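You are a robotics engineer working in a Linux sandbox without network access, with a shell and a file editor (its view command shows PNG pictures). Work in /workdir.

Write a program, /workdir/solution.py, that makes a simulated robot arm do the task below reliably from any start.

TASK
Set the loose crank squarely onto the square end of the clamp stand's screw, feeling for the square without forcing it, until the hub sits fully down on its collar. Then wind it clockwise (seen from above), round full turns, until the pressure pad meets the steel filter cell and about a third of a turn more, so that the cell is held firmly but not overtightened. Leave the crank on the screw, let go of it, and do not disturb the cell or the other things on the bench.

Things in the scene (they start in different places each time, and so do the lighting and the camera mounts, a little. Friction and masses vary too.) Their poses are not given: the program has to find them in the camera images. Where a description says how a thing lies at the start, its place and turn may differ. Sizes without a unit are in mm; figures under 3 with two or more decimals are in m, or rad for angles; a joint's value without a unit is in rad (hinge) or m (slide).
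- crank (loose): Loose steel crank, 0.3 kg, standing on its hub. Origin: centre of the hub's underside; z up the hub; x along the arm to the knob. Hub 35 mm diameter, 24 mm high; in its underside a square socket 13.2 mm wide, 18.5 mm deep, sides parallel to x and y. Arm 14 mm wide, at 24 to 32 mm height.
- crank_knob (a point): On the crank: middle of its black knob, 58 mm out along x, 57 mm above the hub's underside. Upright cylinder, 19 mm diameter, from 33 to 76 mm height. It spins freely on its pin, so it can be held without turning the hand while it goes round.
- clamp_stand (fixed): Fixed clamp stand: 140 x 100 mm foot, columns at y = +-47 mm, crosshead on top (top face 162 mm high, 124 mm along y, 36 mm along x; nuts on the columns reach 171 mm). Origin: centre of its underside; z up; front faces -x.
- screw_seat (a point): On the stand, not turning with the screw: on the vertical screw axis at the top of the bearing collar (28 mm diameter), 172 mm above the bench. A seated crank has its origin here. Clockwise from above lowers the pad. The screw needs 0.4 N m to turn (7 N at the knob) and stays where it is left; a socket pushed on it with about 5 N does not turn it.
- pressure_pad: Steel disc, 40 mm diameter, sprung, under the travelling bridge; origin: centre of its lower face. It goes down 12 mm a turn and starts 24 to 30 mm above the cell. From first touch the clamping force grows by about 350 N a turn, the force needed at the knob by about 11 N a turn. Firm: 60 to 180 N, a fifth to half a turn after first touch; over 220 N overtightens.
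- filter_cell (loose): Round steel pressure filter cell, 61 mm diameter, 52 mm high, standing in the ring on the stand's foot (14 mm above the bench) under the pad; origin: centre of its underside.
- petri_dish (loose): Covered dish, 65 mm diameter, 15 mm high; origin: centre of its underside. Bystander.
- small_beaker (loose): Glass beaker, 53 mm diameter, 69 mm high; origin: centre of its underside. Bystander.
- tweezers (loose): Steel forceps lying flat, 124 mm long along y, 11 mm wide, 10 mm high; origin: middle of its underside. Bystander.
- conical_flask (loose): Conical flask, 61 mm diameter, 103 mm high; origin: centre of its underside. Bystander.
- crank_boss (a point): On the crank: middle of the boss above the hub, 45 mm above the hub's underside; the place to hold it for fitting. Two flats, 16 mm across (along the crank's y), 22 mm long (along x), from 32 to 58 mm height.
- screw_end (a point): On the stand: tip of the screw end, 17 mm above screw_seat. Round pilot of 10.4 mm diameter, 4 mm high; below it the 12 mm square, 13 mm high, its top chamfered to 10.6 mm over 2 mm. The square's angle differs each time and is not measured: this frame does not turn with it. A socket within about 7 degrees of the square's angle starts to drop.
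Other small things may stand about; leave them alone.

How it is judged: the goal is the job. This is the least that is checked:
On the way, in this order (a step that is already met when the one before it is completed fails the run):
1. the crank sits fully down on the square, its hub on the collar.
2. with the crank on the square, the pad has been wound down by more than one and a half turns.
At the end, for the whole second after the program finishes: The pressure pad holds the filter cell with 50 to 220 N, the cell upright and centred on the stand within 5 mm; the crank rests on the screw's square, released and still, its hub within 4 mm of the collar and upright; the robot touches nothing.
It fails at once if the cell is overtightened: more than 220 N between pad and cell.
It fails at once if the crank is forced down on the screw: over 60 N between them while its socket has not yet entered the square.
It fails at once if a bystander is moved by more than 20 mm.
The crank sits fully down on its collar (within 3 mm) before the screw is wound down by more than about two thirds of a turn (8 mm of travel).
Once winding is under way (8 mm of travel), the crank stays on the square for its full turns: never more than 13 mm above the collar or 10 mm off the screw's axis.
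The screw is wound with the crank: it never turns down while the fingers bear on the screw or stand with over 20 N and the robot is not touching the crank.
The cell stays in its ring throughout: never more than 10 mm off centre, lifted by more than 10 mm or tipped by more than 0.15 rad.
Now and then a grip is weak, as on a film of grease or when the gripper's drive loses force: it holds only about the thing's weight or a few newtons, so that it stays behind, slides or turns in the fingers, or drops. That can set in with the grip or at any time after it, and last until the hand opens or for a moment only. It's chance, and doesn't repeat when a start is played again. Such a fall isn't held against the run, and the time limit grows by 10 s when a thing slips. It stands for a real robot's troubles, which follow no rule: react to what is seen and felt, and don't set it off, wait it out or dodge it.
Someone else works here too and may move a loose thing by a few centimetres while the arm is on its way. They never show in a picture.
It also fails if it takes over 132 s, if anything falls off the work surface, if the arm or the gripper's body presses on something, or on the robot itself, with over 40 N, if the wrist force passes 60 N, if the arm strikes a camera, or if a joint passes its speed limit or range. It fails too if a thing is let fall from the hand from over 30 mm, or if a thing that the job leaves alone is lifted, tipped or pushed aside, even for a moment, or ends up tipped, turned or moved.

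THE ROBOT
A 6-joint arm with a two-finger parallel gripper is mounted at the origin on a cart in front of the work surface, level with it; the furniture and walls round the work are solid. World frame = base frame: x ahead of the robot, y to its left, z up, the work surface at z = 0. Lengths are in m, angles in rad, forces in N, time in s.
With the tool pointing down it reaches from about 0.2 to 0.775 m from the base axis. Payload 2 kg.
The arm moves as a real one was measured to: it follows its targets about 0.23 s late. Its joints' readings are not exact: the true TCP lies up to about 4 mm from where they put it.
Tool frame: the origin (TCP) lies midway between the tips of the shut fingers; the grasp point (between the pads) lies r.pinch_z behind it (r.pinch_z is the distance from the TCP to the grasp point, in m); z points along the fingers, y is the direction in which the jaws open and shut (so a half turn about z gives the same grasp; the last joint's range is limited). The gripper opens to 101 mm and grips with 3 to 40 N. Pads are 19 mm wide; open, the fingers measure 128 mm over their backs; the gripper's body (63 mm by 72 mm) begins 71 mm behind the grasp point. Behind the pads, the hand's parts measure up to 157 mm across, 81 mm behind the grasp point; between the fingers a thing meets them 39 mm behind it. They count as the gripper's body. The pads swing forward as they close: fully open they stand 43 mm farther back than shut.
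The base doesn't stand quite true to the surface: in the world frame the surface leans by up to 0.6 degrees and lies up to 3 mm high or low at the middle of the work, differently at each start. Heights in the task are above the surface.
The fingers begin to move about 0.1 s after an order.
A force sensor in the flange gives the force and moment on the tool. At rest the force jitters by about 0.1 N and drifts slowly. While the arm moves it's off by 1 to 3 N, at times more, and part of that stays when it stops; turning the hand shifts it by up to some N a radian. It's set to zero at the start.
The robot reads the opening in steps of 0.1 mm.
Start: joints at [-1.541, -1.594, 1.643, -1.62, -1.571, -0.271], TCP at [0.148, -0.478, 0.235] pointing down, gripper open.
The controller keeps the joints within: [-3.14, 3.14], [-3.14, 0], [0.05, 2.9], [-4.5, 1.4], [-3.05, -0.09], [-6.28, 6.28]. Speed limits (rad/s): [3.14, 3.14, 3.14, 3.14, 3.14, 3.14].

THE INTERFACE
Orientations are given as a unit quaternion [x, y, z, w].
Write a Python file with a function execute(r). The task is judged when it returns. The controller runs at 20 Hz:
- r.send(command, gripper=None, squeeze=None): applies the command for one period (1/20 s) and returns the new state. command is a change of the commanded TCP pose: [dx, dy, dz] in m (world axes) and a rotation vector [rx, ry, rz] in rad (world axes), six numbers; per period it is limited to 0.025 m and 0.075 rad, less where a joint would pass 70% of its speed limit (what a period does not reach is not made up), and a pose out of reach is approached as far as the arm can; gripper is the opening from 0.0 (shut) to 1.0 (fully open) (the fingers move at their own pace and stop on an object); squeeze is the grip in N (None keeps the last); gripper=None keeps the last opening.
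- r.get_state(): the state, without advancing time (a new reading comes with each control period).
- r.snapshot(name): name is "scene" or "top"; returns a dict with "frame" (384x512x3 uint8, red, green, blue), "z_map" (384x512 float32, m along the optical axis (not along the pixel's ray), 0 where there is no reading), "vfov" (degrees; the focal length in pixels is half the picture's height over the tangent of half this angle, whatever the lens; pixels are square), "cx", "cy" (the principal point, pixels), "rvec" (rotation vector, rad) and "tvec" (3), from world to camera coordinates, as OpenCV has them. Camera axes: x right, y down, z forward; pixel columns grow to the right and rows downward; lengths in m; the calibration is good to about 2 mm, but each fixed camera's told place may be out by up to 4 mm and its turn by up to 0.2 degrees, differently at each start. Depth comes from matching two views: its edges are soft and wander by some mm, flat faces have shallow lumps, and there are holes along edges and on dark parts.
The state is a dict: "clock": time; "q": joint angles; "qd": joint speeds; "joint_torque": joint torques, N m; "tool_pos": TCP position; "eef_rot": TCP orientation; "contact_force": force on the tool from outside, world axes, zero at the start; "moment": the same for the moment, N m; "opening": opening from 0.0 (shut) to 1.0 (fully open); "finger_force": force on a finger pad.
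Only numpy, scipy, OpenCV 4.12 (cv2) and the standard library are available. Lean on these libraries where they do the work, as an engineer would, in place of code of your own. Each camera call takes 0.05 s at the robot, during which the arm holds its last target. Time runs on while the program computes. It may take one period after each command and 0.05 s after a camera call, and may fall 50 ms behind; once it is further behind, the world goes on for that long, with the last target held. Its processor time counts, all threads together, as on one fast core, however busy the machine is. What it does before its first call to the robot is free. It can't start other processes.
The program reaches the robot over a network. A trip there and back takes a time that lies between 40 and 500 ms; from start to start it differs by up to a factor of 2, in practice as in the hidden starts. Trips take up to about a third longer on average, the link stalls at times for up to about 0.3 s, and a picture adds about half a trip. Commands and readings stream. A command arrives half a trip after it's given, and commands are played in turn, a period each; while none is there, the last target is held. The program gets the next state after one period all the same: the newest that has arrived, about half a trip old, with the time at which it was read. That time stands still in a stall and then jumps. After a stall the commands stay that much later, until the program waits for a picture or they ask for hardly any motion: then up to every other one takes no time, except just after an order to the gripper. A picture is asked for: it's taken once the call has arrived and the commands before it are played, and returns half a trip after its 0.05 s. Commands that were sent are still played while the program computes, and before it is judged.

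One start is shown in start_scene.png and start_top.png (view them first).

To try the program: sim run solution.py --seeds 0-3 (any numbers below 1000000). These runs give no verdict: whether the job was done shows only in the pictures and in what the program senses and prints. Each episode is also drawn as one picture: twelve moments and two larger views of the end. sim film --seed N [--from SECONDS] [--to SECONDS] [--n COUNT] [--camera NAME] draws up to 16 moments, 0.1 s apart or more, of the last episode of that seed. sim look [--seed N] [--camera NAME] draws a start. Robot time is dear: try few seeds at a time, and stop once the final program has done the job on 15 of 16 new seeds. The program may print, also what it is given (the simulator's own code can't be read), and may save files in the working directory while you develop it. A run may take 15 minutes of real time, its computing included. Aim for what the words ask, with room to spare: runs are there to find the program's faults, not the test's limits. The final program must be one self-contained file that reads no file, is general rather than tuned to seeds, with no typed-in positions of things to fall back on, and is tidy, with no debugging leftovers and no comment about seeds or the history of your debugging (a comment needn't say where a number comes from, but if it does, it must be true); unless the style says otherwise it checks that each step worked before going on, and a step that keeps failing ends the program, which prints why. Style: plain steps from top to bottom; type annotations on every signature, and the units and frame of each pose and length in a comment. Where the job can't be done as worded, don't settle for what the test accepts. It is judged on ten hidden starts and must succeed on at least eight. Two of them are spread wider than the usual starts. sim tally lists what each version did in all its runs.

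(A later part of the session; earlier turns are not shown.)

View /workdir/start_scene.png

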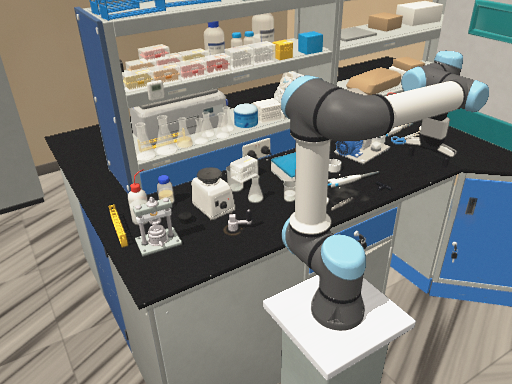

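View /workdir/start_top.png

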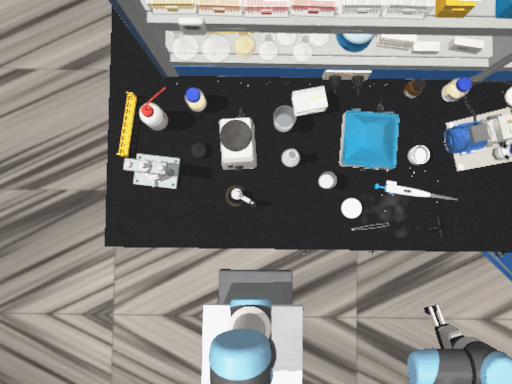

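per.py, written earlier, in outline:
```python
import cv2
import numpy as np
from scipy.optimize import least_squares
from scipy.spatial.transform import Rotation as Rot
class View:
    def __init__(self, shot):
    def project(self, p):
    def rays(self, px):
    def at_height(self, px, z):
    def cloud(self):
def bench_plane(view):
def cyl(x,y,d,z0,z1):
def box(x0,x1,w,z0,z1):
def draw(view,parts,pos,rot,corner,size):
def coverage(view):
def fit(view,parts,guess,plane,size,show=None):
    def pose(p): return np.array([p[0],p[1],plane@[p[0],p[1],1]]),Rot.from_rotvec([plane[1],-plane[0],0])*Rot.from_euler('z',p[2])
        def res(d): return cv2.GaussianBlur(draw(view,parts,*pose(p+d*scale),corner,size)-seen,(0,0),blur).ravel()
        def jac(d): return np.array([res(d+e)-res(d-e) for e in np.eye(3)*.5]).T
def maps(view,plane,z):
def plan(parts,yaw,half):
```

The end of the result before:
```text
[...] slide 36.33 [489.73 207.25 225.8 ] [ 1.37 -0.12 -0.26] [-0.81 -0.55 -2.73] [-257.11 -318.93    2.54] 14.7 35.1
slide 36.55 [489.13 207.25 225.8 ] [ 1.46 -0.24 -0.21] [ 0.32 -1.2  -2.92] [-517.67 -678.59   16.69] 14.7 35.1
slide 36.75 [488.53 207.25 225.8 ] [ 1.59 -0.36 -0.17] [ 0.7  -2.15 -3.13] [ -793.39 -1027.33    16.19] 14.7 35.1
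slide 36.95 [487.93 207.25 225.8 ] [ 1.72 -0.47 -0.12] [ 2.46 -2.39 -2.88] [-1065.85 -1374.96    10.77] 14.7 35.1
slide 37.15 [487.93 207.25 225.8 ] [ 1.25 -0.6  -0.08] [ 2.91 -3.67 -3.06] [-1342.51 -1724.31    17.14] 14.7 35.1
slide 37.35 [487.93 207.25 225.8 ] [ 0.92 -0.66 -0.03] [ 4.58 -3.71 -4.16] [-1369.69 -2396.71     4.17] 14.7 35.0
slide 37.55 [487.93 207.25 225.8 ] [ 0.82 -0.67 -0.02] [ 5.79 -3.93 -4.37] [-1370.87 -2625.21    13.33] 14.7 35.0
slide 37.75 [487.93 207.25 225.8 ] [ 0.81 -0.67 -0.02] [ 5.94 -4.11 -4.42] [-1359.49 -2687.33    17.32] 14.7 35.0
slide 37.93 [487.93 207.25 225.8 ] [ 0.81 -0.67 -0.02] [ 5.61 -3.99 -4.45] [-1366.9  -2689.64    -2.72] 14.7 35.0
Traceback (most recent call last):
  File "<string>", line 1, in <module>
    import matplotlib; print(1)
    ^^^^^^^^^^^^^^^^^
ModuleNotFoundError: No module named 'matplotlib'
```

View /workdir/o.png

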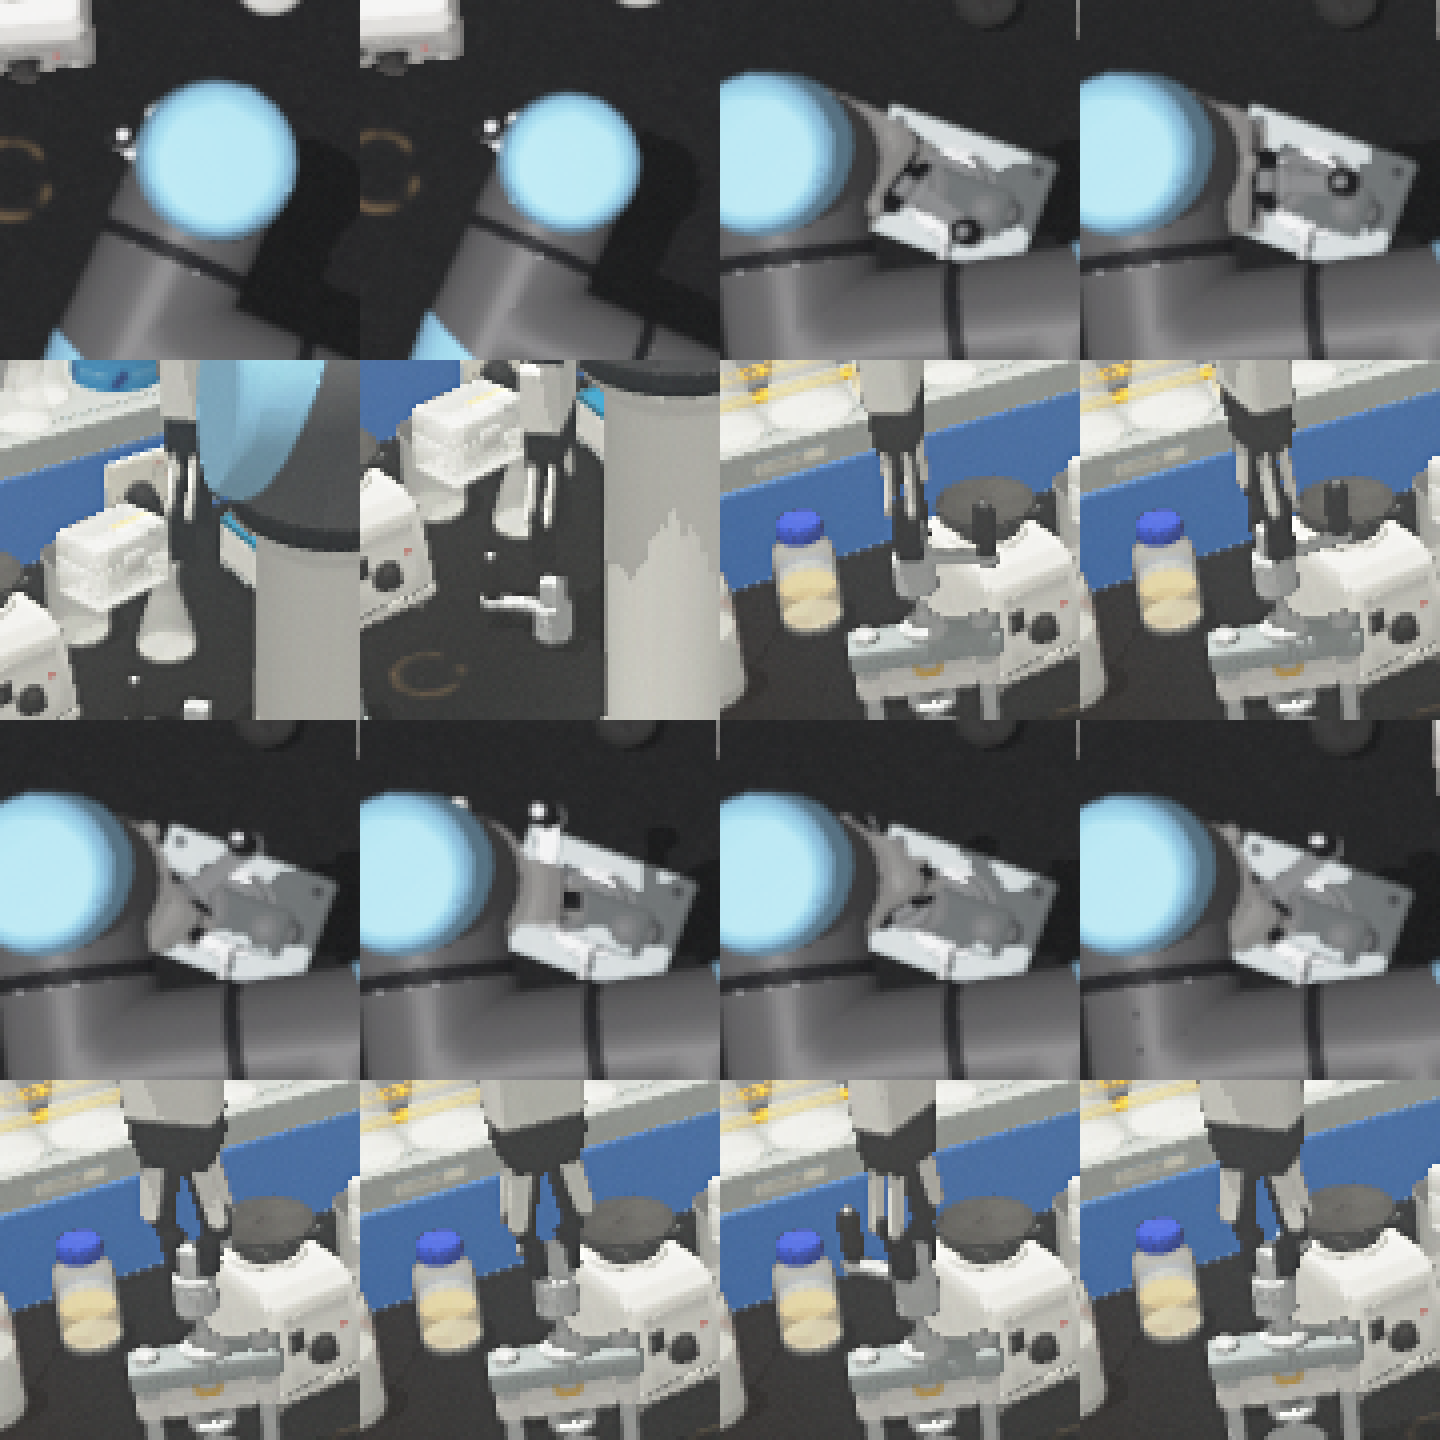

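```bash
cd /workdir; cat > a2.py <<'E'
import pickle
from per import *
np.set_printoptions(precision=2,suppress=True,linewidth=200)
log,shots,pc,ps,pl=pickle.load(open('data/e1.pkl','rb'))
def cap(view,guess,reach):
    cell=.0005;n=int((reach+.01)/cell)
    gx,gy=np.meshgrid(*[np.arange(-n,n+1)*cell]*2)
    px=view.project(guess+np.dstack([gx,gy,0*gx])).astype(np.float32)
    p=cv2.remap(view.grey,px,None,cv2.INTER_CUBIC)
    rr=np.hypot(*np.mgrid[-16:17,-16:17])*cell
    core,ring=[cv2.filter2D(p,-1,np.float32(m/m.sum())) for m in(rr<.0035,(rr>.006)&(rr<.008))]
    sc=(core-ring)/(ring+30)*(np.hypot(gx,gy)<reach)
    i=np.unravel_index(sc.argmax(),sc.shape)
    w=np.maximum(p-(core[i]+ring[i])/2,0)*(np.hypot(gx-gx[i],gy-gy[i])<.006)
    return guess[:2]+np.array([(w*gx).sum(),(w*gy).sum()])/w.sum(),sc[i],guess[:2]+[gx[i],gy[i]]
A=[];b=[]
for k,(t,sc,st) in enumerate(shots):
    x=Rot.from_quat(st['eef_rot']).apply([1,0,0]);g=st['tool_pos']+.058*x+[0,0,.044]
    if k<2:g[2]=.081
    c,s,c2=cap(View(t),g,.02);print(k,(c-g[:2])*1e3,(c2-g[:2])*1e3,s)
    if k in(2,3,4,5): A+=[[1,0,x[0]],[0,1,x[1]]];b+=list((c-g[:2])*1e3)
A=np.array(A);s=np.linalg.lstsq(A,b)[0];print(s,A@s-b,'prior',-s[:2]@[np.cos(pc[2]),np.sin(pc[2])])
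for k in range(8):
    v=View(pickle.load(open(f'data/c{k}.pkl','rb'))['top'][0]);pl=bench_plane(v)
    c=search(v,pl,CRANK,.035,28,np.radians(np.arange(0,360,12)),1,.04);pc,ec=fit(v,CRANK,c[0][1:4],pl,44)
    g=np.r_[pc[:2]+.058*np.array([np.cos(pc[2]),np.sin(pc[2])]),pl@[*pc[:2],1]+.077]
    c,s,c2=cap(v,g,.02);print(k,(c-g[:2])*1e3,s,pc)
E
python3 a2.py
```

```text
0 [ 0.15 -0.43] [ 0.5 -0.5] 1.8246899
1 [ 0.14 -0.44] [ 0.5 -0.5] 1.8202674
2 [1.38 0.03] [ 1.5 -1. ] 0.953181
3 [0.01 0.2 ] [ 0.  -0.5] 1.0705526
4 [ 1.5  -0.17] [1.5 0. ] 1.8707314
5 [-0.38 -1.14] [ 0. -1.] 2.012609
6 [ 2.56 -1.55] [ 3.5 -1.5] 0.46735033
7 [0.69 0.12] [1. 0.] 2.051004
[ 0.84 -0.78 -0.78] [-0.08 -0.17  0.84 -0.2  -1.19 -0.03  0.43  0.4 ] prior -0.06687991493038334
0 [ 0.15 -0.42] 1.7970095 [ 0.49 -0.07  0.76]
1 [-0.47  0.24] 1.3634248 [ 0.49 -0.16  1.27]
2 [-0.33  0.02] 1.5805463 [0.5  0.07 3.17]
3 [-1.31 -0.97] 1.537538 [ 0.51 -0.08  6.19]
4 [-0.21 -0.  ] 1.5617614 [ 0.47 -0.02  3.85]
5 [ 0.18 -0.02] 1.3432944 [ 0.45 -0.11  1.65]
6 [0.9  0.33] 1.6243742 [ 0.46 -0.1   0.9 ]
7 [-0.21 -0.66] 1.6777039 [ 0.57 -0.17  4.04]
```

```bash
cd /workdir; cat > solution.py <<'E'
"""Fit the loose crank on the clamp stand's screw and wind the pad onto the filter cell.

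Lengths are in m, angles in rad, forces in N and times in s, unless a comment says otherwise.
Frames:
  world  the base frame as the arm's readings have it;
  seen   the base frame as the top camera has it, some mm off the world frame;
  crank  origin under the hub, z up the hub, x to the knob;
  stand  origin under the foot, z up, y along the crosshead.
A yaw is a turn about z, anticlockwise from above.
"""
from dataclasses import dataclass
from typing import Any, Callable

import cv2
import numpy as np
from scipy.optimize import least_squares
from scipy.spatial.transform import Rotation

Array = np.ndarray
Solid = tuple[Array, int]  # corners of a convex part (m, its thing's frame); 1 bright, 0 black

PERIOD = 0.05  # s
UP = np.array([0.0, 0.0, 1.0])

# Crank frame, m.
CRANK_RADIUS = 0.058  # hub axis to knob axis
BOSS_WIDTH = 0.016
KNOB_WIDTH = 0.019
CAP_HEIGHT = 0.077  # the bright head of the knob's pin
BOSS_TCP = 0.033  # TCP height when holding the boss
KNOB_TCP = 0.043  # TCP height when holding the knob

# Stand frame, m.
CROSSHEAD_HEIGHT = 0.162
SEAT_HEIGHT = 0.172
TIP_HEIGHT = 0.189

# The hand.
FULL_OPENING = 0.101  # m
APPROACH_OPENING = 0.050  # m
SQUEEZE = 40.0  # N
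SENSOR_LEVER = 0.275  # m, along the tool from the force sensor to the TCP
WRIST_HEIGHT = 0.38  # m, from the TCP up to the top of the wrist
STIFFNESS = 13e3  # N/m, of the arm against its target
SIDE_STIFFNESS = 5e3  # N/m, of the held crank sideways against the TCP's reading
TRAVEL_HEIGHT = 0.27  # m, world, TCP height at which a held crank clears the bench's things

# Winding.
WIND_RATE = 0.8  # rad/s
FORCE_PER_TURN = 11.0  # N at the knob per turn after first touch
TOUCH_TURNS = (2.0, 2.5)  # turns between which the pad meets the cell
TIGHTEN_TURNS = 0.35  # turns after first touch


class Setback(Exception):
    """A step did not work; the message says why."""


def heading(yaw: float) -> Array:
    """Level unit vector at a yaw."""
    return np.array([np.cos(yaw), np.sin(yaw), 0.0])


def nearest_turn(angle: float, reference: float) -> float:
    """The angle, shifted by whole turns to lie nearest to the reference."""
    return reference + (angle - reference + np.pi) % (2 * np.pi) - np.pi


# ---------------------------------------------------------------- seeing

def cylinder(x: float, diameter: float, bottom: float, top: float) -> Array:
    """Rim points (m) of an upright cylinder on the x axis, from sizes in mm."""
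    angles = np.linspace(0, 2 * np.pi, 24, endpoint=False)
    return np.array([[x + diameter / 2 * np.cos(a), diameter / 2 * np.sin(a), z]
                     for a in angles for z in (bottom, top)]) / 1000


def block(back: float, front: float, width: float, bottom: float, top: float) -> Array:
    """Corners (m) of a block along the x axis, from sizes in mm."""
    return np.array([[x, y, z] for x in (back, front) for y in (-width / 2, width / 2)
                     for z in (bottom, top)]) / 1000


# Hub, arm, boss, knob and cap; crosshead and foot.
CRANK = [(cylinder(0, 35, 0, 24), 1), (block(0, 66, 14, 24, 32), 1), (block(-11, 11, 16, 32, 58), 1),
         (cylinder(58, 19, 33, 76), 0), (cylinder(58, 9, 76, 78), 1)]
CROSSHEAD = [(block(-18, 18, 124, 146, 162), 1)]
STAND = [(block(-50, 50, 140, 5, 10), 1)] + CROSSHEAD

# The plan view of the bench within reach: cell size, and cell centres (m, seen).
CELL = 0.003
PLAN_X, PLAN_Y = np.meshgrid(np.arange(0.25, 0.82, CELL), np.arange(-0.6, 0.6, CELL))


class View:
    """One camera picture with its geometry; points are in the seen frame, m."""

    def __init__(self, shot: dict[str, Any]) -> None:
        self.rotation = cv2.Rodrigues(np.asarray(shot["rvec"], float))[0]
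        self.eye = -np.asarray(shot["tvec"], float) @ self.rotation
        self.grey = shot["frame"].min(axis=2).astype(np.float32)
        self.focal = len(self.grey) / 2 / np.tan(np.radians(shot["vfov"]) / 2)  # pixels
        self.centre = np.array([shot["cx"], shot["cy"]])  # pixels
        rows, columns = np.indices(self.grey.shape)
        rays = np.dstack([(np.dstack([columns, rows]) - self.centre) / self.focal, np.ones(rows.shape)])
        depth = np.where(shot["z_map"] > 0, shot["z_map"], np.nan)
        self.cloud = self.eye + rays @ self.rotation * depth[..., None]
        # The share of each pixel that something brighter than the bench covers, lit or shaded.
        dark = np.median(self.grey[self.grey < 80])
        contrast = np.maximum(cv2.dilate(self.grey, np.ones((3, 3))) - dark, 60)
        self.cover = np.clip((self.grey - dark) / contrast, 0, 1).astype(np.float32)

    def project(self, points: Array) -> Array:
        """Pixel column and row of points."""
        local = (points - self.eye) @ self.rotation.T
        return local[..., :2] / local[..., 2:] * self.focal + self.centre

    def sample(self, image: Array, points: Array) -> Array:
        """An image's values at a grid of points."""
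        return cv2.remap(image, self.project(points).astype(np.float32), None, cv2.INTER_LINEAR)


class Bench:
    """The work surface: a plane fitted to its dark pixels (m, seen)."""

    def __init__(self, view: View) -> None:
        points, grey = view.cloud[::3, ::3].reshape(-1, 3), view.grey[::3, ::3].ravel()
        points = points[(np.abs(points[:, 2]) < 0.02) & (grey < 80) & (points[:, 0] > 0.3)]
        if len(points) < 200:
            raise Setback("the bench is not in the top picture")
        terms = np.c_[points[:, :2], np.ones(len(points))]
        self.plane = least_squares(lambda c: terms @ c - points[:, 2], np.zeros(3),
                                   loss="soft_l1", f_scale=0.003).x
        self.lean = Rotation.from_rotvec([self.plane[1], -self.plane[0], 0.0])

    def point(self, x: Any, y: Any, height: float = 0.0) -> Array:
        """The point, or grid of points, at a height above the surface."""
        return np.stack([x, y, self.plane[0] * x + self.plane[1] * y + self.plane[2] + height], axis=-1)

    def heights(self, view: View) -> Array:
        """Height above the surface of each pixel, with holes filled from their surroundings."""
        height = view.cloud[..., 2] - view.cloud[..., :2] @ self.plane[:2] - self.plane[2]
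        known = np.isfinite(height)
        height = np.nan_to_num(height).astype(np.float32)
        weight = np.maximum(cv2.GaussianBlur(np.float32(known), (0, 0), 1.5), 1e-3)
        return np.where(known, height, cv2.GaussianBlur(height, (0, 0), 1.5) / weight)


def search(view: View, bench: Bench, solids: list[Solid], level: float, yaws: Array,
           cover_weight: float, height_scale: float) -> tuple[Array, float]:
    """Best x, y (m, seen) and yaw of a model in the plan view at a level (m), and its mismatch."""
    grid = bench.point(PLAN_X, PLAN_Y, level)
    cover, height = view.sample(view.cover, grid), view.sample(bench.heights(view), grid)
    half = 28  # cells
    margin = cv2.getStructuringElement(cv2.MORPH_ELLIPSE, (7, 7))
    best, least = np.zeros(3), np.inf
    for yaw in yaws:
        bright, tall = np.zeros((2, 2 * half + 1, 2 * half + 1), np.float32)
        for corners, shade in solids:
            turned = Rotation.from_euler("z", yaw).apply(corners)
            outline = cv2.convexHull(np.int32((turned[:, :2] / CELL + half) * 16))
            cv2.fillConvexPoly(bright, outline, shade, shift=4)
            cv2.fillConvexPoly(tall, outline, corners[:, 2].max(), shift=4)
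        mask = cv2.dilate(np.float32(tall > 0), margin)
        tall = cv2.GaussianBlur(tall, (0, 0), 1.3)
        cost = (cv2.matchTemplate(cover, bright, cv2.TM_SQDIFF, mask=mask) * cover_weight
                + cv2.matchTemplate(height, tall, cv2.TM_SQDIFF, mask=mask) / height_scale ** 2)
        mismatch, _, (column, row), _ = cv2.minMaxLoc(cost / mask.sum())
        if mismatch < least:
            best, least = np.array([PLAN_X[0, column + half], PLAN_Y[row + half, 0], yaw]), mismatch
    return best, least


def refine(view: View, bench: Bench, solids: list[Solid], guess: Array, size: int) -> Array:
    """Fit a model's outline to a window of size x size pixels; x, y (m, seen) and yaw in and out."""
    fine = 8  # drawing cells per pixel
    unit = np.array([0.001, 0.001, 0.02])

    def pixels(corners: Array, pose: Array) -> Array:
        turn = bench.lean * Rotation.from_euler("z", pose[2])
        return view.project(turn.apply(corners) + bench.point(pose[0], pose[1]))

    middle = np.vstack([corners for corners, _ in solids]).mean(axis=0)
    origin = np.round(pixels(middle, guess)) - size // 2
    window = cv2.getRectSubPix(view.cover, (size, size), tuple(origin + (size - 1) / 2))

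    def misfit(change: Array, blur: float) -> Array:
        drawn = np.zeros((size * fine, size * fine), np.uint8)
        for corners, shade in solids:
            points = (pixels(corners, guess + change * unit) - origin + 0.5) * fine - 0.5
            cv2.fillConvexPoly(drawn, cv2.convexHull(np.int32(points * 16)), 255 * shade, cv2.LINE_AA, 4)
        drawn = cv2.resize(drawn, (size, size), interpolation=cv2.INTER_AREA) / 255
        return cv2.GaussianBlur(drawn - window, (0, 0), blur).ravel()

    def slopes(change: Array, blur: float) -> Array:
        return np.array([misfit(change + d, blur) - misfit(change - d, blur) for d in np.eye(3) / 2]).T

    change = np.zeros(3)
    for blur in (1.5, 0.6):
        change = least_squares(misfit, change, slopes, loss="soft_l1", f_scale=0.2, max_nfev=10,
                               args=(blur,)).x
    return guess + change * unit


def find_stand(view: View, bench: Bench) -> Array:
    """The screw's tip (m, seen)."""
    guess, mismatch = search(view, bench, CROSSHEAD, CROSSHEAD_HEIGHT, np.radians(np.arange(-90, 90, 10)), 0, 0.15)
    if mismatch > 0.11:
        raise Setback("the clamp stand is not in the top picture")
    x, y, _ = refine(view, bench, STAND, guess, 80)
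    return bench.point(x, y) + bench.lean.apply(TIP_HEIGHT * UP)


def find_crank(view: View, bench: Bench) -> tuple[Array, float]:
    """Origin (m, seen) and yaw of the crank standing on the bench."""
    guess, mismatch = search(view, bench, CRANK, 0.035, np.radians(np.arange(0, 360, 12)), 1, 0.04)
    if mismatch > 0.27:
        raise Setback("no upright crank is in the top picture")
    x, y, yaw = refine(view, bench, CRANK, guess, 44)
    return bench.point(x, y), yaw


def find_cap(view: View, centre: Array, radius: float, reach: float) -> Array | None:
    """The knob's cap (m, seen), a bright dot in a black ring, within reach (m) of a level circle."""
    cell = 0.0005  # m
    count = int((radius + reach + 0.01) / cell)
    grid = np.dstack([*np.meshgrid(*[np.arange(-count, count + 1) * cell] * 2), np.zeros((2 * count + 1,) * 2)])
    patch = view.sample(view.grey, centre + grid)
    distance = np.hypot(*np.mgrid[-16:17, -16:17]) * cell
    dot, ring = (cv2.filter2D(patch, -1, np.float32(kernel / kernel.sum()))
                 for kernel in (distance < 0.0035, (distance > 0.006) & (distance < 0.008)))
    score = (dot - ring) / (ring + 30) * (np.abs(np.linalg.norm(grid, axis=2) - radius) < reach)
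    peak = np.unravel_index(score.argmax(), score.shape)
    if score[peak] < 0.55:
        return None
    weight = np.maximum(patch - (dot[peak] + ring[peak]) / 2, 0)
    weight *= np.linalg.norm(grid - grid[peak], axis=2) < 0.006
    return centre + np.average(grid.reshape(-1, 3), axis=0, weights=weight.ravel())


# ---------------------------------------------------------------- moving

class Arm:
    """The robot with its commanded pose: TCP (m, world), yaw, and tilt from straight down."""

    def __init__(self, r: Any) -> None:
        self.r = r
        self.state = r.get_state()
        self.target = np.array(self.state["tool_pos"])
        self.yaw = self.measured_yaw()
        self.home_yaw = self.yaw
        self.tilt = Rotation.identity()
        self.rotation = Rotation.from_quat(self.state["eef_rot"])
        self.held_width: float | None = None  # m, the opening while something is held
        self.force_zero, self.moment_zero = np.zeros(3), np.zeros(3)
        self.sag = np.zeros(3)  # m, world, reading less target when touching nothing

    @property
    def tcp(self) -> Array:
        """The TCP's reading (m, world), as the target that would put it there."""
        return self.state["tool_pos"] - self.sag

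    @property
    def width(self) -> float:
        """The opening (m)."""
        return self.state["opening"] * FULL_OPENING

    @property
    def push(self) -> float:
        """Upward force on the tool (N)."""
        return self.state["contact_force"][2] - self.force_zero[2]

    @property
    def side_force(self) -> Array:
        """Level force at the TCP (N, world), from the moment, which is far steadier than the force."""
        return np.cross(UP, self.state["moment"] - self.moment_zero) / SENSOR_LEVER

    def measured_yaw(self) -> float:
        """The yaw's reading."""
        x, y, _ = Rotation.from_quat(self.state["eef_rot"]).apply([1.0, 0.0, 0.0])
        return float(np.arctan2(y, x))

    def look(self, camera: str = "top") -> View:
        """Take a picture."""
        return View(self.r.snapshot(camera))

    def step(self, target: Array, yaw: float | None = None, **gripper: float) -> None:
        """Command a pose for one period, and notice if the thing held has left the fingers."""
        self.yaw = self.yaw if yaw is None else yaw
        rotation = self.tilt * Rotation.from_euler("xz", [np.pi, self.yaw])
        self.state = self.r.send(np.r_[target - self.target, (rotation * self.rotation.inv()).as_rotvec()], **gripper)
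        self.target, self.rotation = np.array(target), rotation
        if self.held_width is not None and abs(self.width - self.held_width) > 0.003:
            self.held_width = None
            raise Setback("the crank slipped out of the grip")

    def wait(self, seconds: float) -> None:
        """Hold the target."""
        for _ in range(round(seconds / PERIOD)):
            self.step(self.target)

    def move(self, target: Array, yaw: float | None = None, tilt: Rotation | None = None,
             speed: float = 0.25) -> None:
        """Go smoothly along a straight line to a TCP (m, world), at a mean speed (m/s)."""
        start, start_yaw, start_tilt = self.target, self.yaw, self.tilt
        turn = 0.0 if yaw is None else yaw - start_yaw
        tip = np.zeros(3) if tilt is None else (tilt * start_tilt.inv()).as_rotvec()
        seconds = max(np.linalg.norm(target - start) / speed, (abs(turn) + np.linalg.norm(tip)) / 0.9, 0.3)
        for share in (1 - np.cos(np.linspace(0, np.pi, int(seconds / PERIOD) + 2)[1:])) / 2:
            self.tilt = Rotation.from_rotvec(share * tip) * start_tilt
            self.step(start + share * (target - start), start_yaw + share * turn)

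    def settle(self) -> None:
        """Wait until the readings show the arm at rest at its target."""
        for _ in range(40):
            self.step(self.target)
            turn = (Rotation.from_quat(self.state["eef_rot"]) * self.rotation.inv()).magnitude()
            if np.linalg.norm(self.tcp - self.target) < 0.002 and turn < 0.01 and np.abs(self.state["qd"]).max() < 0.01:
                return

    def tare(self) -> None:
        """Zero the force, moment and sag, at rest and touching nothing."""
        self.settle()
        self.wait(0.15)
        states = []
        for _ in range(5):
            self.step(self.target)
            states.append(self.state)
        self.force_zero = np.mean([s["contact_force"] for s in states], axis=0)
        self.moment_zero = np.mean([s["moment"] for s in states], axis=0)
        self.sag = self.state["tool_pos"] - self.target

    def grip(self, width: float) -> None:
        """Shut the fingers on a part of this width (m)."""
        self.step(self.target, gripper=0.0, squeeze=SQUEEZE)
        widths = []
        for _ in range(50):
            self.step(self.target)
            widths.append(self.width)
            if len(widths) > 6 and self.width < APPROACH_OPENING - 0.005 and np.ptp(widths[-6:]) < 0.0003:
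                break
        if not -0.0025 < self.width - width < 0.001:
            raise Setback(f"the fingers shut to {self.width * 1000:.1f} mm on a part of {width * 1000:.0f} mm")
        self.held_width = self.width

    def release(self) -> None:
        """Open the fingers and wait for them."""
        self.held_width = None
        self.step(self.target, gripper=APPROACH_OPENING / FULL_OPENING)
        for _ in range(50):
            if self.width > APPROACH_OPENING - 0.008:
                return
            self.step(self.target)
        raise Setback("the fingers do not open")

    def pressing(self, force: float, speed: float) -> float:
        """Next target height (m, world): sinks at a speed (m/s), but never leads the reading by more
        than gives this force (N), so the delay of the link cannot make it press harder."""
        return max(self.target[2] - speed * PERIOD, self.tcp[2] - force / STIFFNESS)

    def yielding(self) -> Array:
        """A level step (m, world) that eases the side force on the held thing."""
        relaxed = self.tcp + self.side_force / SIDE_STIFFNESS
        return 0.06 * (relaxed - self.target) * [1, 1, 0]

    def lower_until(self, done: Callable[[], bool], depth: float, lead_force: float, comply: bool = False) -> bool:
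        """Sink by at most a depth (m), pressing with at most lead_force (N); whether done() came true."""
        floor = self.target[2] - depth
        for _ in range(240):
            if done():
                return True
            if self.tcp[2] < floor:
                break
            level = self.target + (self.yielding() if comply else 0.0)
            self.step(np.r_[level[:2], self.pressing(lead_force, 0.008)])
        return False


# ---------------------------------------------------------------- the job

@dataclass
class Fit:
    """How the held crank and the camera relate to the arm's readings."""
    camera_offset: Array  # m, level, seen less world, near the screw
    hub_offset: float  # m, from the TCP to the hub's axis, along the crank's x


def stand_back(arm: Arm, eye: Array, place: Array, height: float, yaw: float | None = None) -> None:
    """Bring the TCP to a height (m, world) where the arm does not hide a place (m, seen) from the eye."""
    hidden = place - 0.16 * heading(np.arctan2(place[1], place[0]))
    wrist = eye + (hidden - eye) * (eye[2] - height - WRIST_HEIGHT) / (eye[2] - place[2])
    arm.move(np.r_[wrist[:2], height], yaw, speed=0.3)
    arm.settle()


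def pick_crank(arm: Arm, bench: Bench, eye: Array, origin: Array, yaw: float) -> tuple[Array, float]:
    """Grip the boss of the crank last seen at origin (m, seen) and yaw; returns where it was gripped."""
    stand_back(arm, eye, origin, 0.18, nearest_turn(yaw, arm.home_yaw))
    origin, yaw = find_crank(arm.look(), bench)
    arm.move(origin + 0.12 * UP, nearest_turn(yaw, arm.yaw), bench.lean)
    arm.move(origin + BOSS_TCP * UP, speed=0.08)
    arm.settle()
    arm.grip(BOSS_WIDTH)
    return origin, yaw


def sight_held_crank(arm: Arm, tip: Array) -> Fit:
    """Carry the crank over the screw's tip (m, seen), and look at its cap at three yaws."""
    hover = tip + (BOSS_TCP + 0.012) * UP
    yaws = np.arctan2(tip[1], tip[0]) + np.array([-2.5, -1.6, -0.7])
    if abs(arm.yaw - yaws[-1]) < abs(arm.yaw - yaws[0]):
        yaws = yaws[::-1]
    arm.move(np.r_[arm.target[:2], TRAVEL_HEIGHT], speed=0.18)
    arm.move(np.r_[hover[:2], TRAVEL_HEIGHT], yaws[0])
    terms, errors = [], []
    for yaw in yaws:
        arm.move(hover, yaw, speed=0.08)
        arm.settle()
        expected = hover + arm.tilt.apply(CRANK_RADIUS * heading(yaw) + (CAP_HEIGHT - BOSS_TCP) * UP)
        cap = find_cap(arm.look(), expected, 0.0, 0.018)
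        if cap is not None:
            terms.append(np.c_[np.eye(2), heading(yaw)[:2]])
            errors.append((cap - expected)[:2])
    if len(errors) < 2:
        raise Setback("the knob of the held crank is not where it should be")
    x, y, hub_offset = np.linalg.lstsq(np.vstack(terms), np.concatenate(errors))[0]
    print("DBG sight", np.array(errors).round(4).tolist(), x, y, hub_offset)
    return Fit(np.array([x, y, 0.0]), hub_offset)


def find_pilot(arm: Arm, tip: Array, fit: Fit) -> float:
    """Slide the hub over the screw's tip (m, seen) until the pilot enters the socket.

    Returns the TCP's height (m, world) with the hub resting on the tip."""
    centre = tip - fit.camera_offset - fit.hub_offset * heading(arm.yaw) + arm.tilt.apply(BOSS_TCP * UP)
    # Landing beside the socket gives the tip's height; the path runs to the centre, then spirals out.
    across = arm.yaw + np.pi / 2
    path = [centre + d * heading(across) for d in np.arange(0.004, 0.0, -0.00015)]
    angle = 0.0
    while (radius := 0.0020 * angle / (2 * np.pi)) < 0.0055:
        path.append(centre - radius * heading(across + angle))
        angle += 0.00015 / np.hypot(radius, 0.0020 / (2 * np.pi))
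    arm.move(path[0] + 0.005 * UP, speed=0.03)
    arm.tare()
    if not arm.lower_until(lambda: arm.push > 4.0, 0.016, 18.0):
        raise Setback("the hub did not meet the screw")
    for _ in range(10):
        arm.step(np.r_[arm.target[:2], arm.pressing(9.0, 0.008)])
    top = arm.tcp[2]
    print("DBG top", top - centre[2])
    for point in path:
        arm.step(np.r_[point[:2], arm.pressing(9.0, 0.008)])
        if arm.tcp[2] < top - 0.0008 or np.linalg.norm(arm.side_force) > 7.0:
            break
    else:
        raise Setback("the socket did not find the pilot")
    print("DBG drop", arm.tcp - centre, arm.side_force)
    arm.step(np.r_[arm.tcp[:2], arm.target[2]])
    arm.lower_until(lambda: arm.tcp[2] < top - 0.0025 or arm.push > 10.0, 0.004, 18.0, comply=True)
    return top


def centre_on_pilot(arm: Arm) -> None:
    """Run the socket's walls once round the pilot, and stop in the middle of the play."""
    start, places = arm.target, []
    for i in range(62):
        radius = 0.0022 * min(i / 6, 1.0)
        arm.step(start + radius * heading(2 * np.pi * i / 40))
        places.append(arm.tcp + arm.side_force / SIDE_STIFFNESS)
    places = np.array(places[-40:])
    middle = (places.min(axis=0) + places.max(axis=0)) / 2
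    print("DBG centre", middle - start, np.ptp(places, axis=0))
    arm.move(np.r_[middle[:2], start[2]])


def find_square(arm: Arm, top: float, fit: Fit) -> None:
    """Turn the crank, pressing lightly, until it drops over the square; then lower it onto the collar."""
    arm.lower_until(lambda: arm.push > 3.0 or arm.tcp[2] < top - 0.007, 0.008, 12.0)
    start = arm.yaw
    while arm.tcp[2] > top - 0.0068:
        if start - arm.yaw > 2.2:
            raise Setback("the socket did not find the square")
        yaw = arm.yaw - PERIOD * (0.22 if arm.push > 2.5 else 0.03)
        level = arm.target + fit.hub_offset * (heading(arm.yaw) - heading(yaw)) + arm.yielding()
        arm.step(np.r_[level[:2], arm.pressing(7.0, 0.008)], yaw)
    print("DBG square", start - arm.yaw)
    arm.lower_until(lambda: arm.push > 12.0, 0.016, 24.0, comply=True)
    print("DBG seat", top - arm.tcp[2])
    if abs(top - arm.tcp[2] - (TIP_HEIGHT - SEAT_HEIGHT)) > 0.002:
        raise Setback("the hub did not come down on the collar")
    for _ in range(12):
        arm.step(np.r_[(arm.target + arm.yielding())[:2], arm.pressing(4.0, 0.008)])


def first_touch(turns: Array, forces: Array) -> float:
    """Turns at which the force at the knob (N) began to rise, from samples at these turns."""
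    phase = 2 * np.pi * turns
    terms = np.c_[np.ones(len(turns)), np.cos(phase), np.sin(phase), np.cos(2 * phase), np.sin(2 * phase)]
    touches = np.arange(TOUCH_TURNS[0] - 0.05, TOUCH_TURNS[1] + 0.05, 0.01)
    friction = forces[:, None] - FORCE_PER_TURN * np.maximum(turns[:, None] - touches, 0.0)
    misfit = friction - terms @ np.linalg.lstsq(terms, friction)[0]
    return float(touches[np.argmin((misfit ** 2).sum(axis=0) - 1e-6 * touches)])


def wind(arm: Arm, seat: Array, start: float) -> None:
    """Wind the crank seated at seat (m, world) from the yaw start."""
    centre = seat + arm.tilt.apply(KNOB_TCP * UP)
    arm.move(centre + arm.tilt.apply(CRANK_RADIUS * heading(start)), speed=0.08)
    arm.tare()
    arm.grip(KNOB_WIDTH)
    samples, turns, rate, goal = [], 0.0, 0.0, TOUCH_TURNS[1] + TIGHTEN_TURNS
    lift = 0.0
    while turns < goal:
        rate = min(rate + 1.5 * PERIOD, WIND_RATE, np.sqrt(3.0 * 2 * np.pi * (goal - turns)) + 0.02)
        turns += rate * PERIOD / (2 * np.pi)
        arm.step(centre + arm.tilt.apply(CRANK_RADIUS * heading(start - 2 * np.pi * turns)))
        x, y, _ = arm.tcp - centre
        angle = nearest_turn(np.arctan2(y, x), start - 2 * np.pi * turns)
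        outward = heading(angle)
        centre = centre + PERIOD * 1e-4 * (arm.side_force @ outward * outward + 0.3 * (arm.push - 2.0) * UP)
        samples.append(((start - angle) / (2 * np.pi), arm.side_force @ np.cross(UP, outward)))
        if samples[-1][0] > TOUCH_TURNS[0] and len(samples) % 4 == 0:
            data = np.array(samples)
            goal = first_touch(*data[data[:, 0] > 0.5].T) + TIGHTEN_TURNS
    arm.wait(0.7)
    print("DBG wound", turns, goal, centre - seat)
    arm.release()
    arm.move(arm.target + 0.08 * UP, speed=0.12)
    arm.settle()


def execute(r: Any) -> None:
    """Do the job, or print why it had to stop."""
    cv2.setNumThreads(1)
    arm = Arm(r)
    try:
        view = arm.look()
        bench = Bench(view)
        tip = find_stand(view, bench)
        origin, yaw = find_crank(view, bench)
        print("DBG first", tip, origin, yaw)
        arm.release()
        arm.step(arm.target, gripper=APPROACH_OPENING / FULL_OPENING)
        origin, yaw = pick_crank(arm, bench, view.eye, origin, yaw)
        print("DBG picked", origin, yaw, arm.state["clock"])
        fit = sight_held_crank(arm, tip)
        print("DBG prior", -fit.camera_offset @ heading(yaw), arm.state["clock"])
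        top = find_pilot(arm, tip, fit)
        centre_on_pilot(arm)
        find_square(arm, top, fit)
        print("DBG seated", arm.state["clock"])
        seat = arm.tcp + fit.hub_offset * heading(arm.yaw) - arm.tilt.apply(BOSS_TCP * UP)
        arm.release()
        wind(arm, seat, arm.yaw)
    except Setback as why:
        print(f"Stopped: {why}.")
E
cat > wrap.py <<'E'

import pickle as _p, sys as _s, os as _o, time as _t
_execute=execute
class _R:
    def __init__(s,r): s.r=r;s.log=[];s.shots=[];s.pinch_z=r.pinch_z;s.cmd=np.array(r.get_state()['tool_pos'])
    def get_state(s): return s.r.get_state()
    def tag(s):
        f=_s._getframe(2);n=[]
        while f and f.f_code.co_name!='execute': n.append(f.f_code.co_name);f=f.f_back
        return '/'.join(x for x in n[::-1] if x!='step')
    def send(s,c,**k):
        st=s.r.send(c,**k);s.cmd=s.cmd+c[:3];s.log.append(dict(st,cmd=s.cmd,tag=s.tag()));return st
    def snapshot(s,n):
        x=s.r.snapshot(n);s.shots.append((n,s.tag(),s.r.get_state(),x));return x
def execute(r):
    np.set_printoptions(precision=4,suppress=True,linewidth=200)
    w=_R(r)
    try: _execute(w)
    finally:
        ff=[(round(s['clock'],1),s['finger_force']) for s in w.log if 0.12<s['opening']<.22 and s['finger_force']<25 and 'grip' not in s['tag'] and 'release' not in s['tag']]
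        if ff: print('weak',ff[0],ff[-1])
        n=f"data/run_{int(_t.time()*1000)%10**9}_{_o.getpid()}.pkl";print(n);_p.dump((w.log,w.shots),open(n,'wb'))
E
cat > show.py <<'E'
import pickle,sys,numpy as np
from scipy.spatial.transform import Rotation as R
np.set_printoptions(precision=1,suppress=True,linewidth=200)
log,shots=pickle.load(open(sys.argv[1],'rb'));t0,t1,n=map(float,sys.argv[2:5])
for s in [s for s in log if t0<=s['clock']<=t1][::int(n)]:
    x=R.from_quat(s['eef_rot']).apply([1,0,0])
    print(f"{s['clock']:.2f}",s['tag'][-24:],s['tool_pos']*1e3,(s['cmd']-s['tool_pos'])*1e3,f"{np.degrees(np.arctan2(x[1],x[0])):.1f}",s['contact_force'],(s['moment']*1e3).astype(int),f"{s['opening']*101:.1f} {s['finger_force']:.0f}")
E
cat > go.sh <<'E'
cat ${2:-solution.py} wrap.py > dev.py; sim run dev.py --seeds $1
E
sh go.sh 1-2
```

```text
seed 1: ran (55.87 s, 0.96 s of it while the program computed)
  peaks (forces smoothed over 0.04 s; joint_speed as a share of its limit): {'wrist_N': 8.85, 'joint_speed': 0.69}
  printed:
    DBG first [0.5223 0.3093 0.1878] [ 0.5004  0.0692 -0.0014] 3.1729903716325314
    DBG picked [ 0.5003  0.0692 -0.0014] 3.172933278066473 10.6333
    DBG sight [[-0.0003, -0.0036], [-0.015, 0.002]] -0.00679432966566288 -0.015624687997060743 -0.016500199812374845
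    DBG prior -0.007280600443798936 22.8833
    DBG top -0.00016222531700399445
    DBG drop [ 0.0046  0.0008 -0.001 ] [ 0.9758 -0.2125  0.    ]
    DBG centre [0.001  0.0006 0.0001] [0.0021 0.0029 0.0003]
    DBG square 0.06750000000000006
    DBG seat 0.013427861170853705
    Stopped: the hub did not come down on the collar.
    data/run_225254639_1150.pkl
seed 2: ran (9.92 s, 0.96 s of it while the program computed)
  peaks (forces smoothed over 0.04 s; joint_speed as a share of its limit): {'wrist_N': 2.94, 'joint_speed': 0.36}; upsets: ['crank was moved 19 mm at 5.3 s']
  printed:
    DBG first [0.5192 0.3234 0.1922] [ 0.5085 -0.0797 -0.0003] 6.1889015246741295
    Stopped: the fingers shut to 0.3 mm on a part of 16 mm.
    data/run_225211775_1151.pkl
seed 1 drawn, picture: /workdir/pics/film_11_1.png
seed 2 drawn, picture: /workdir/pics/film_11_2.png
2 run
```

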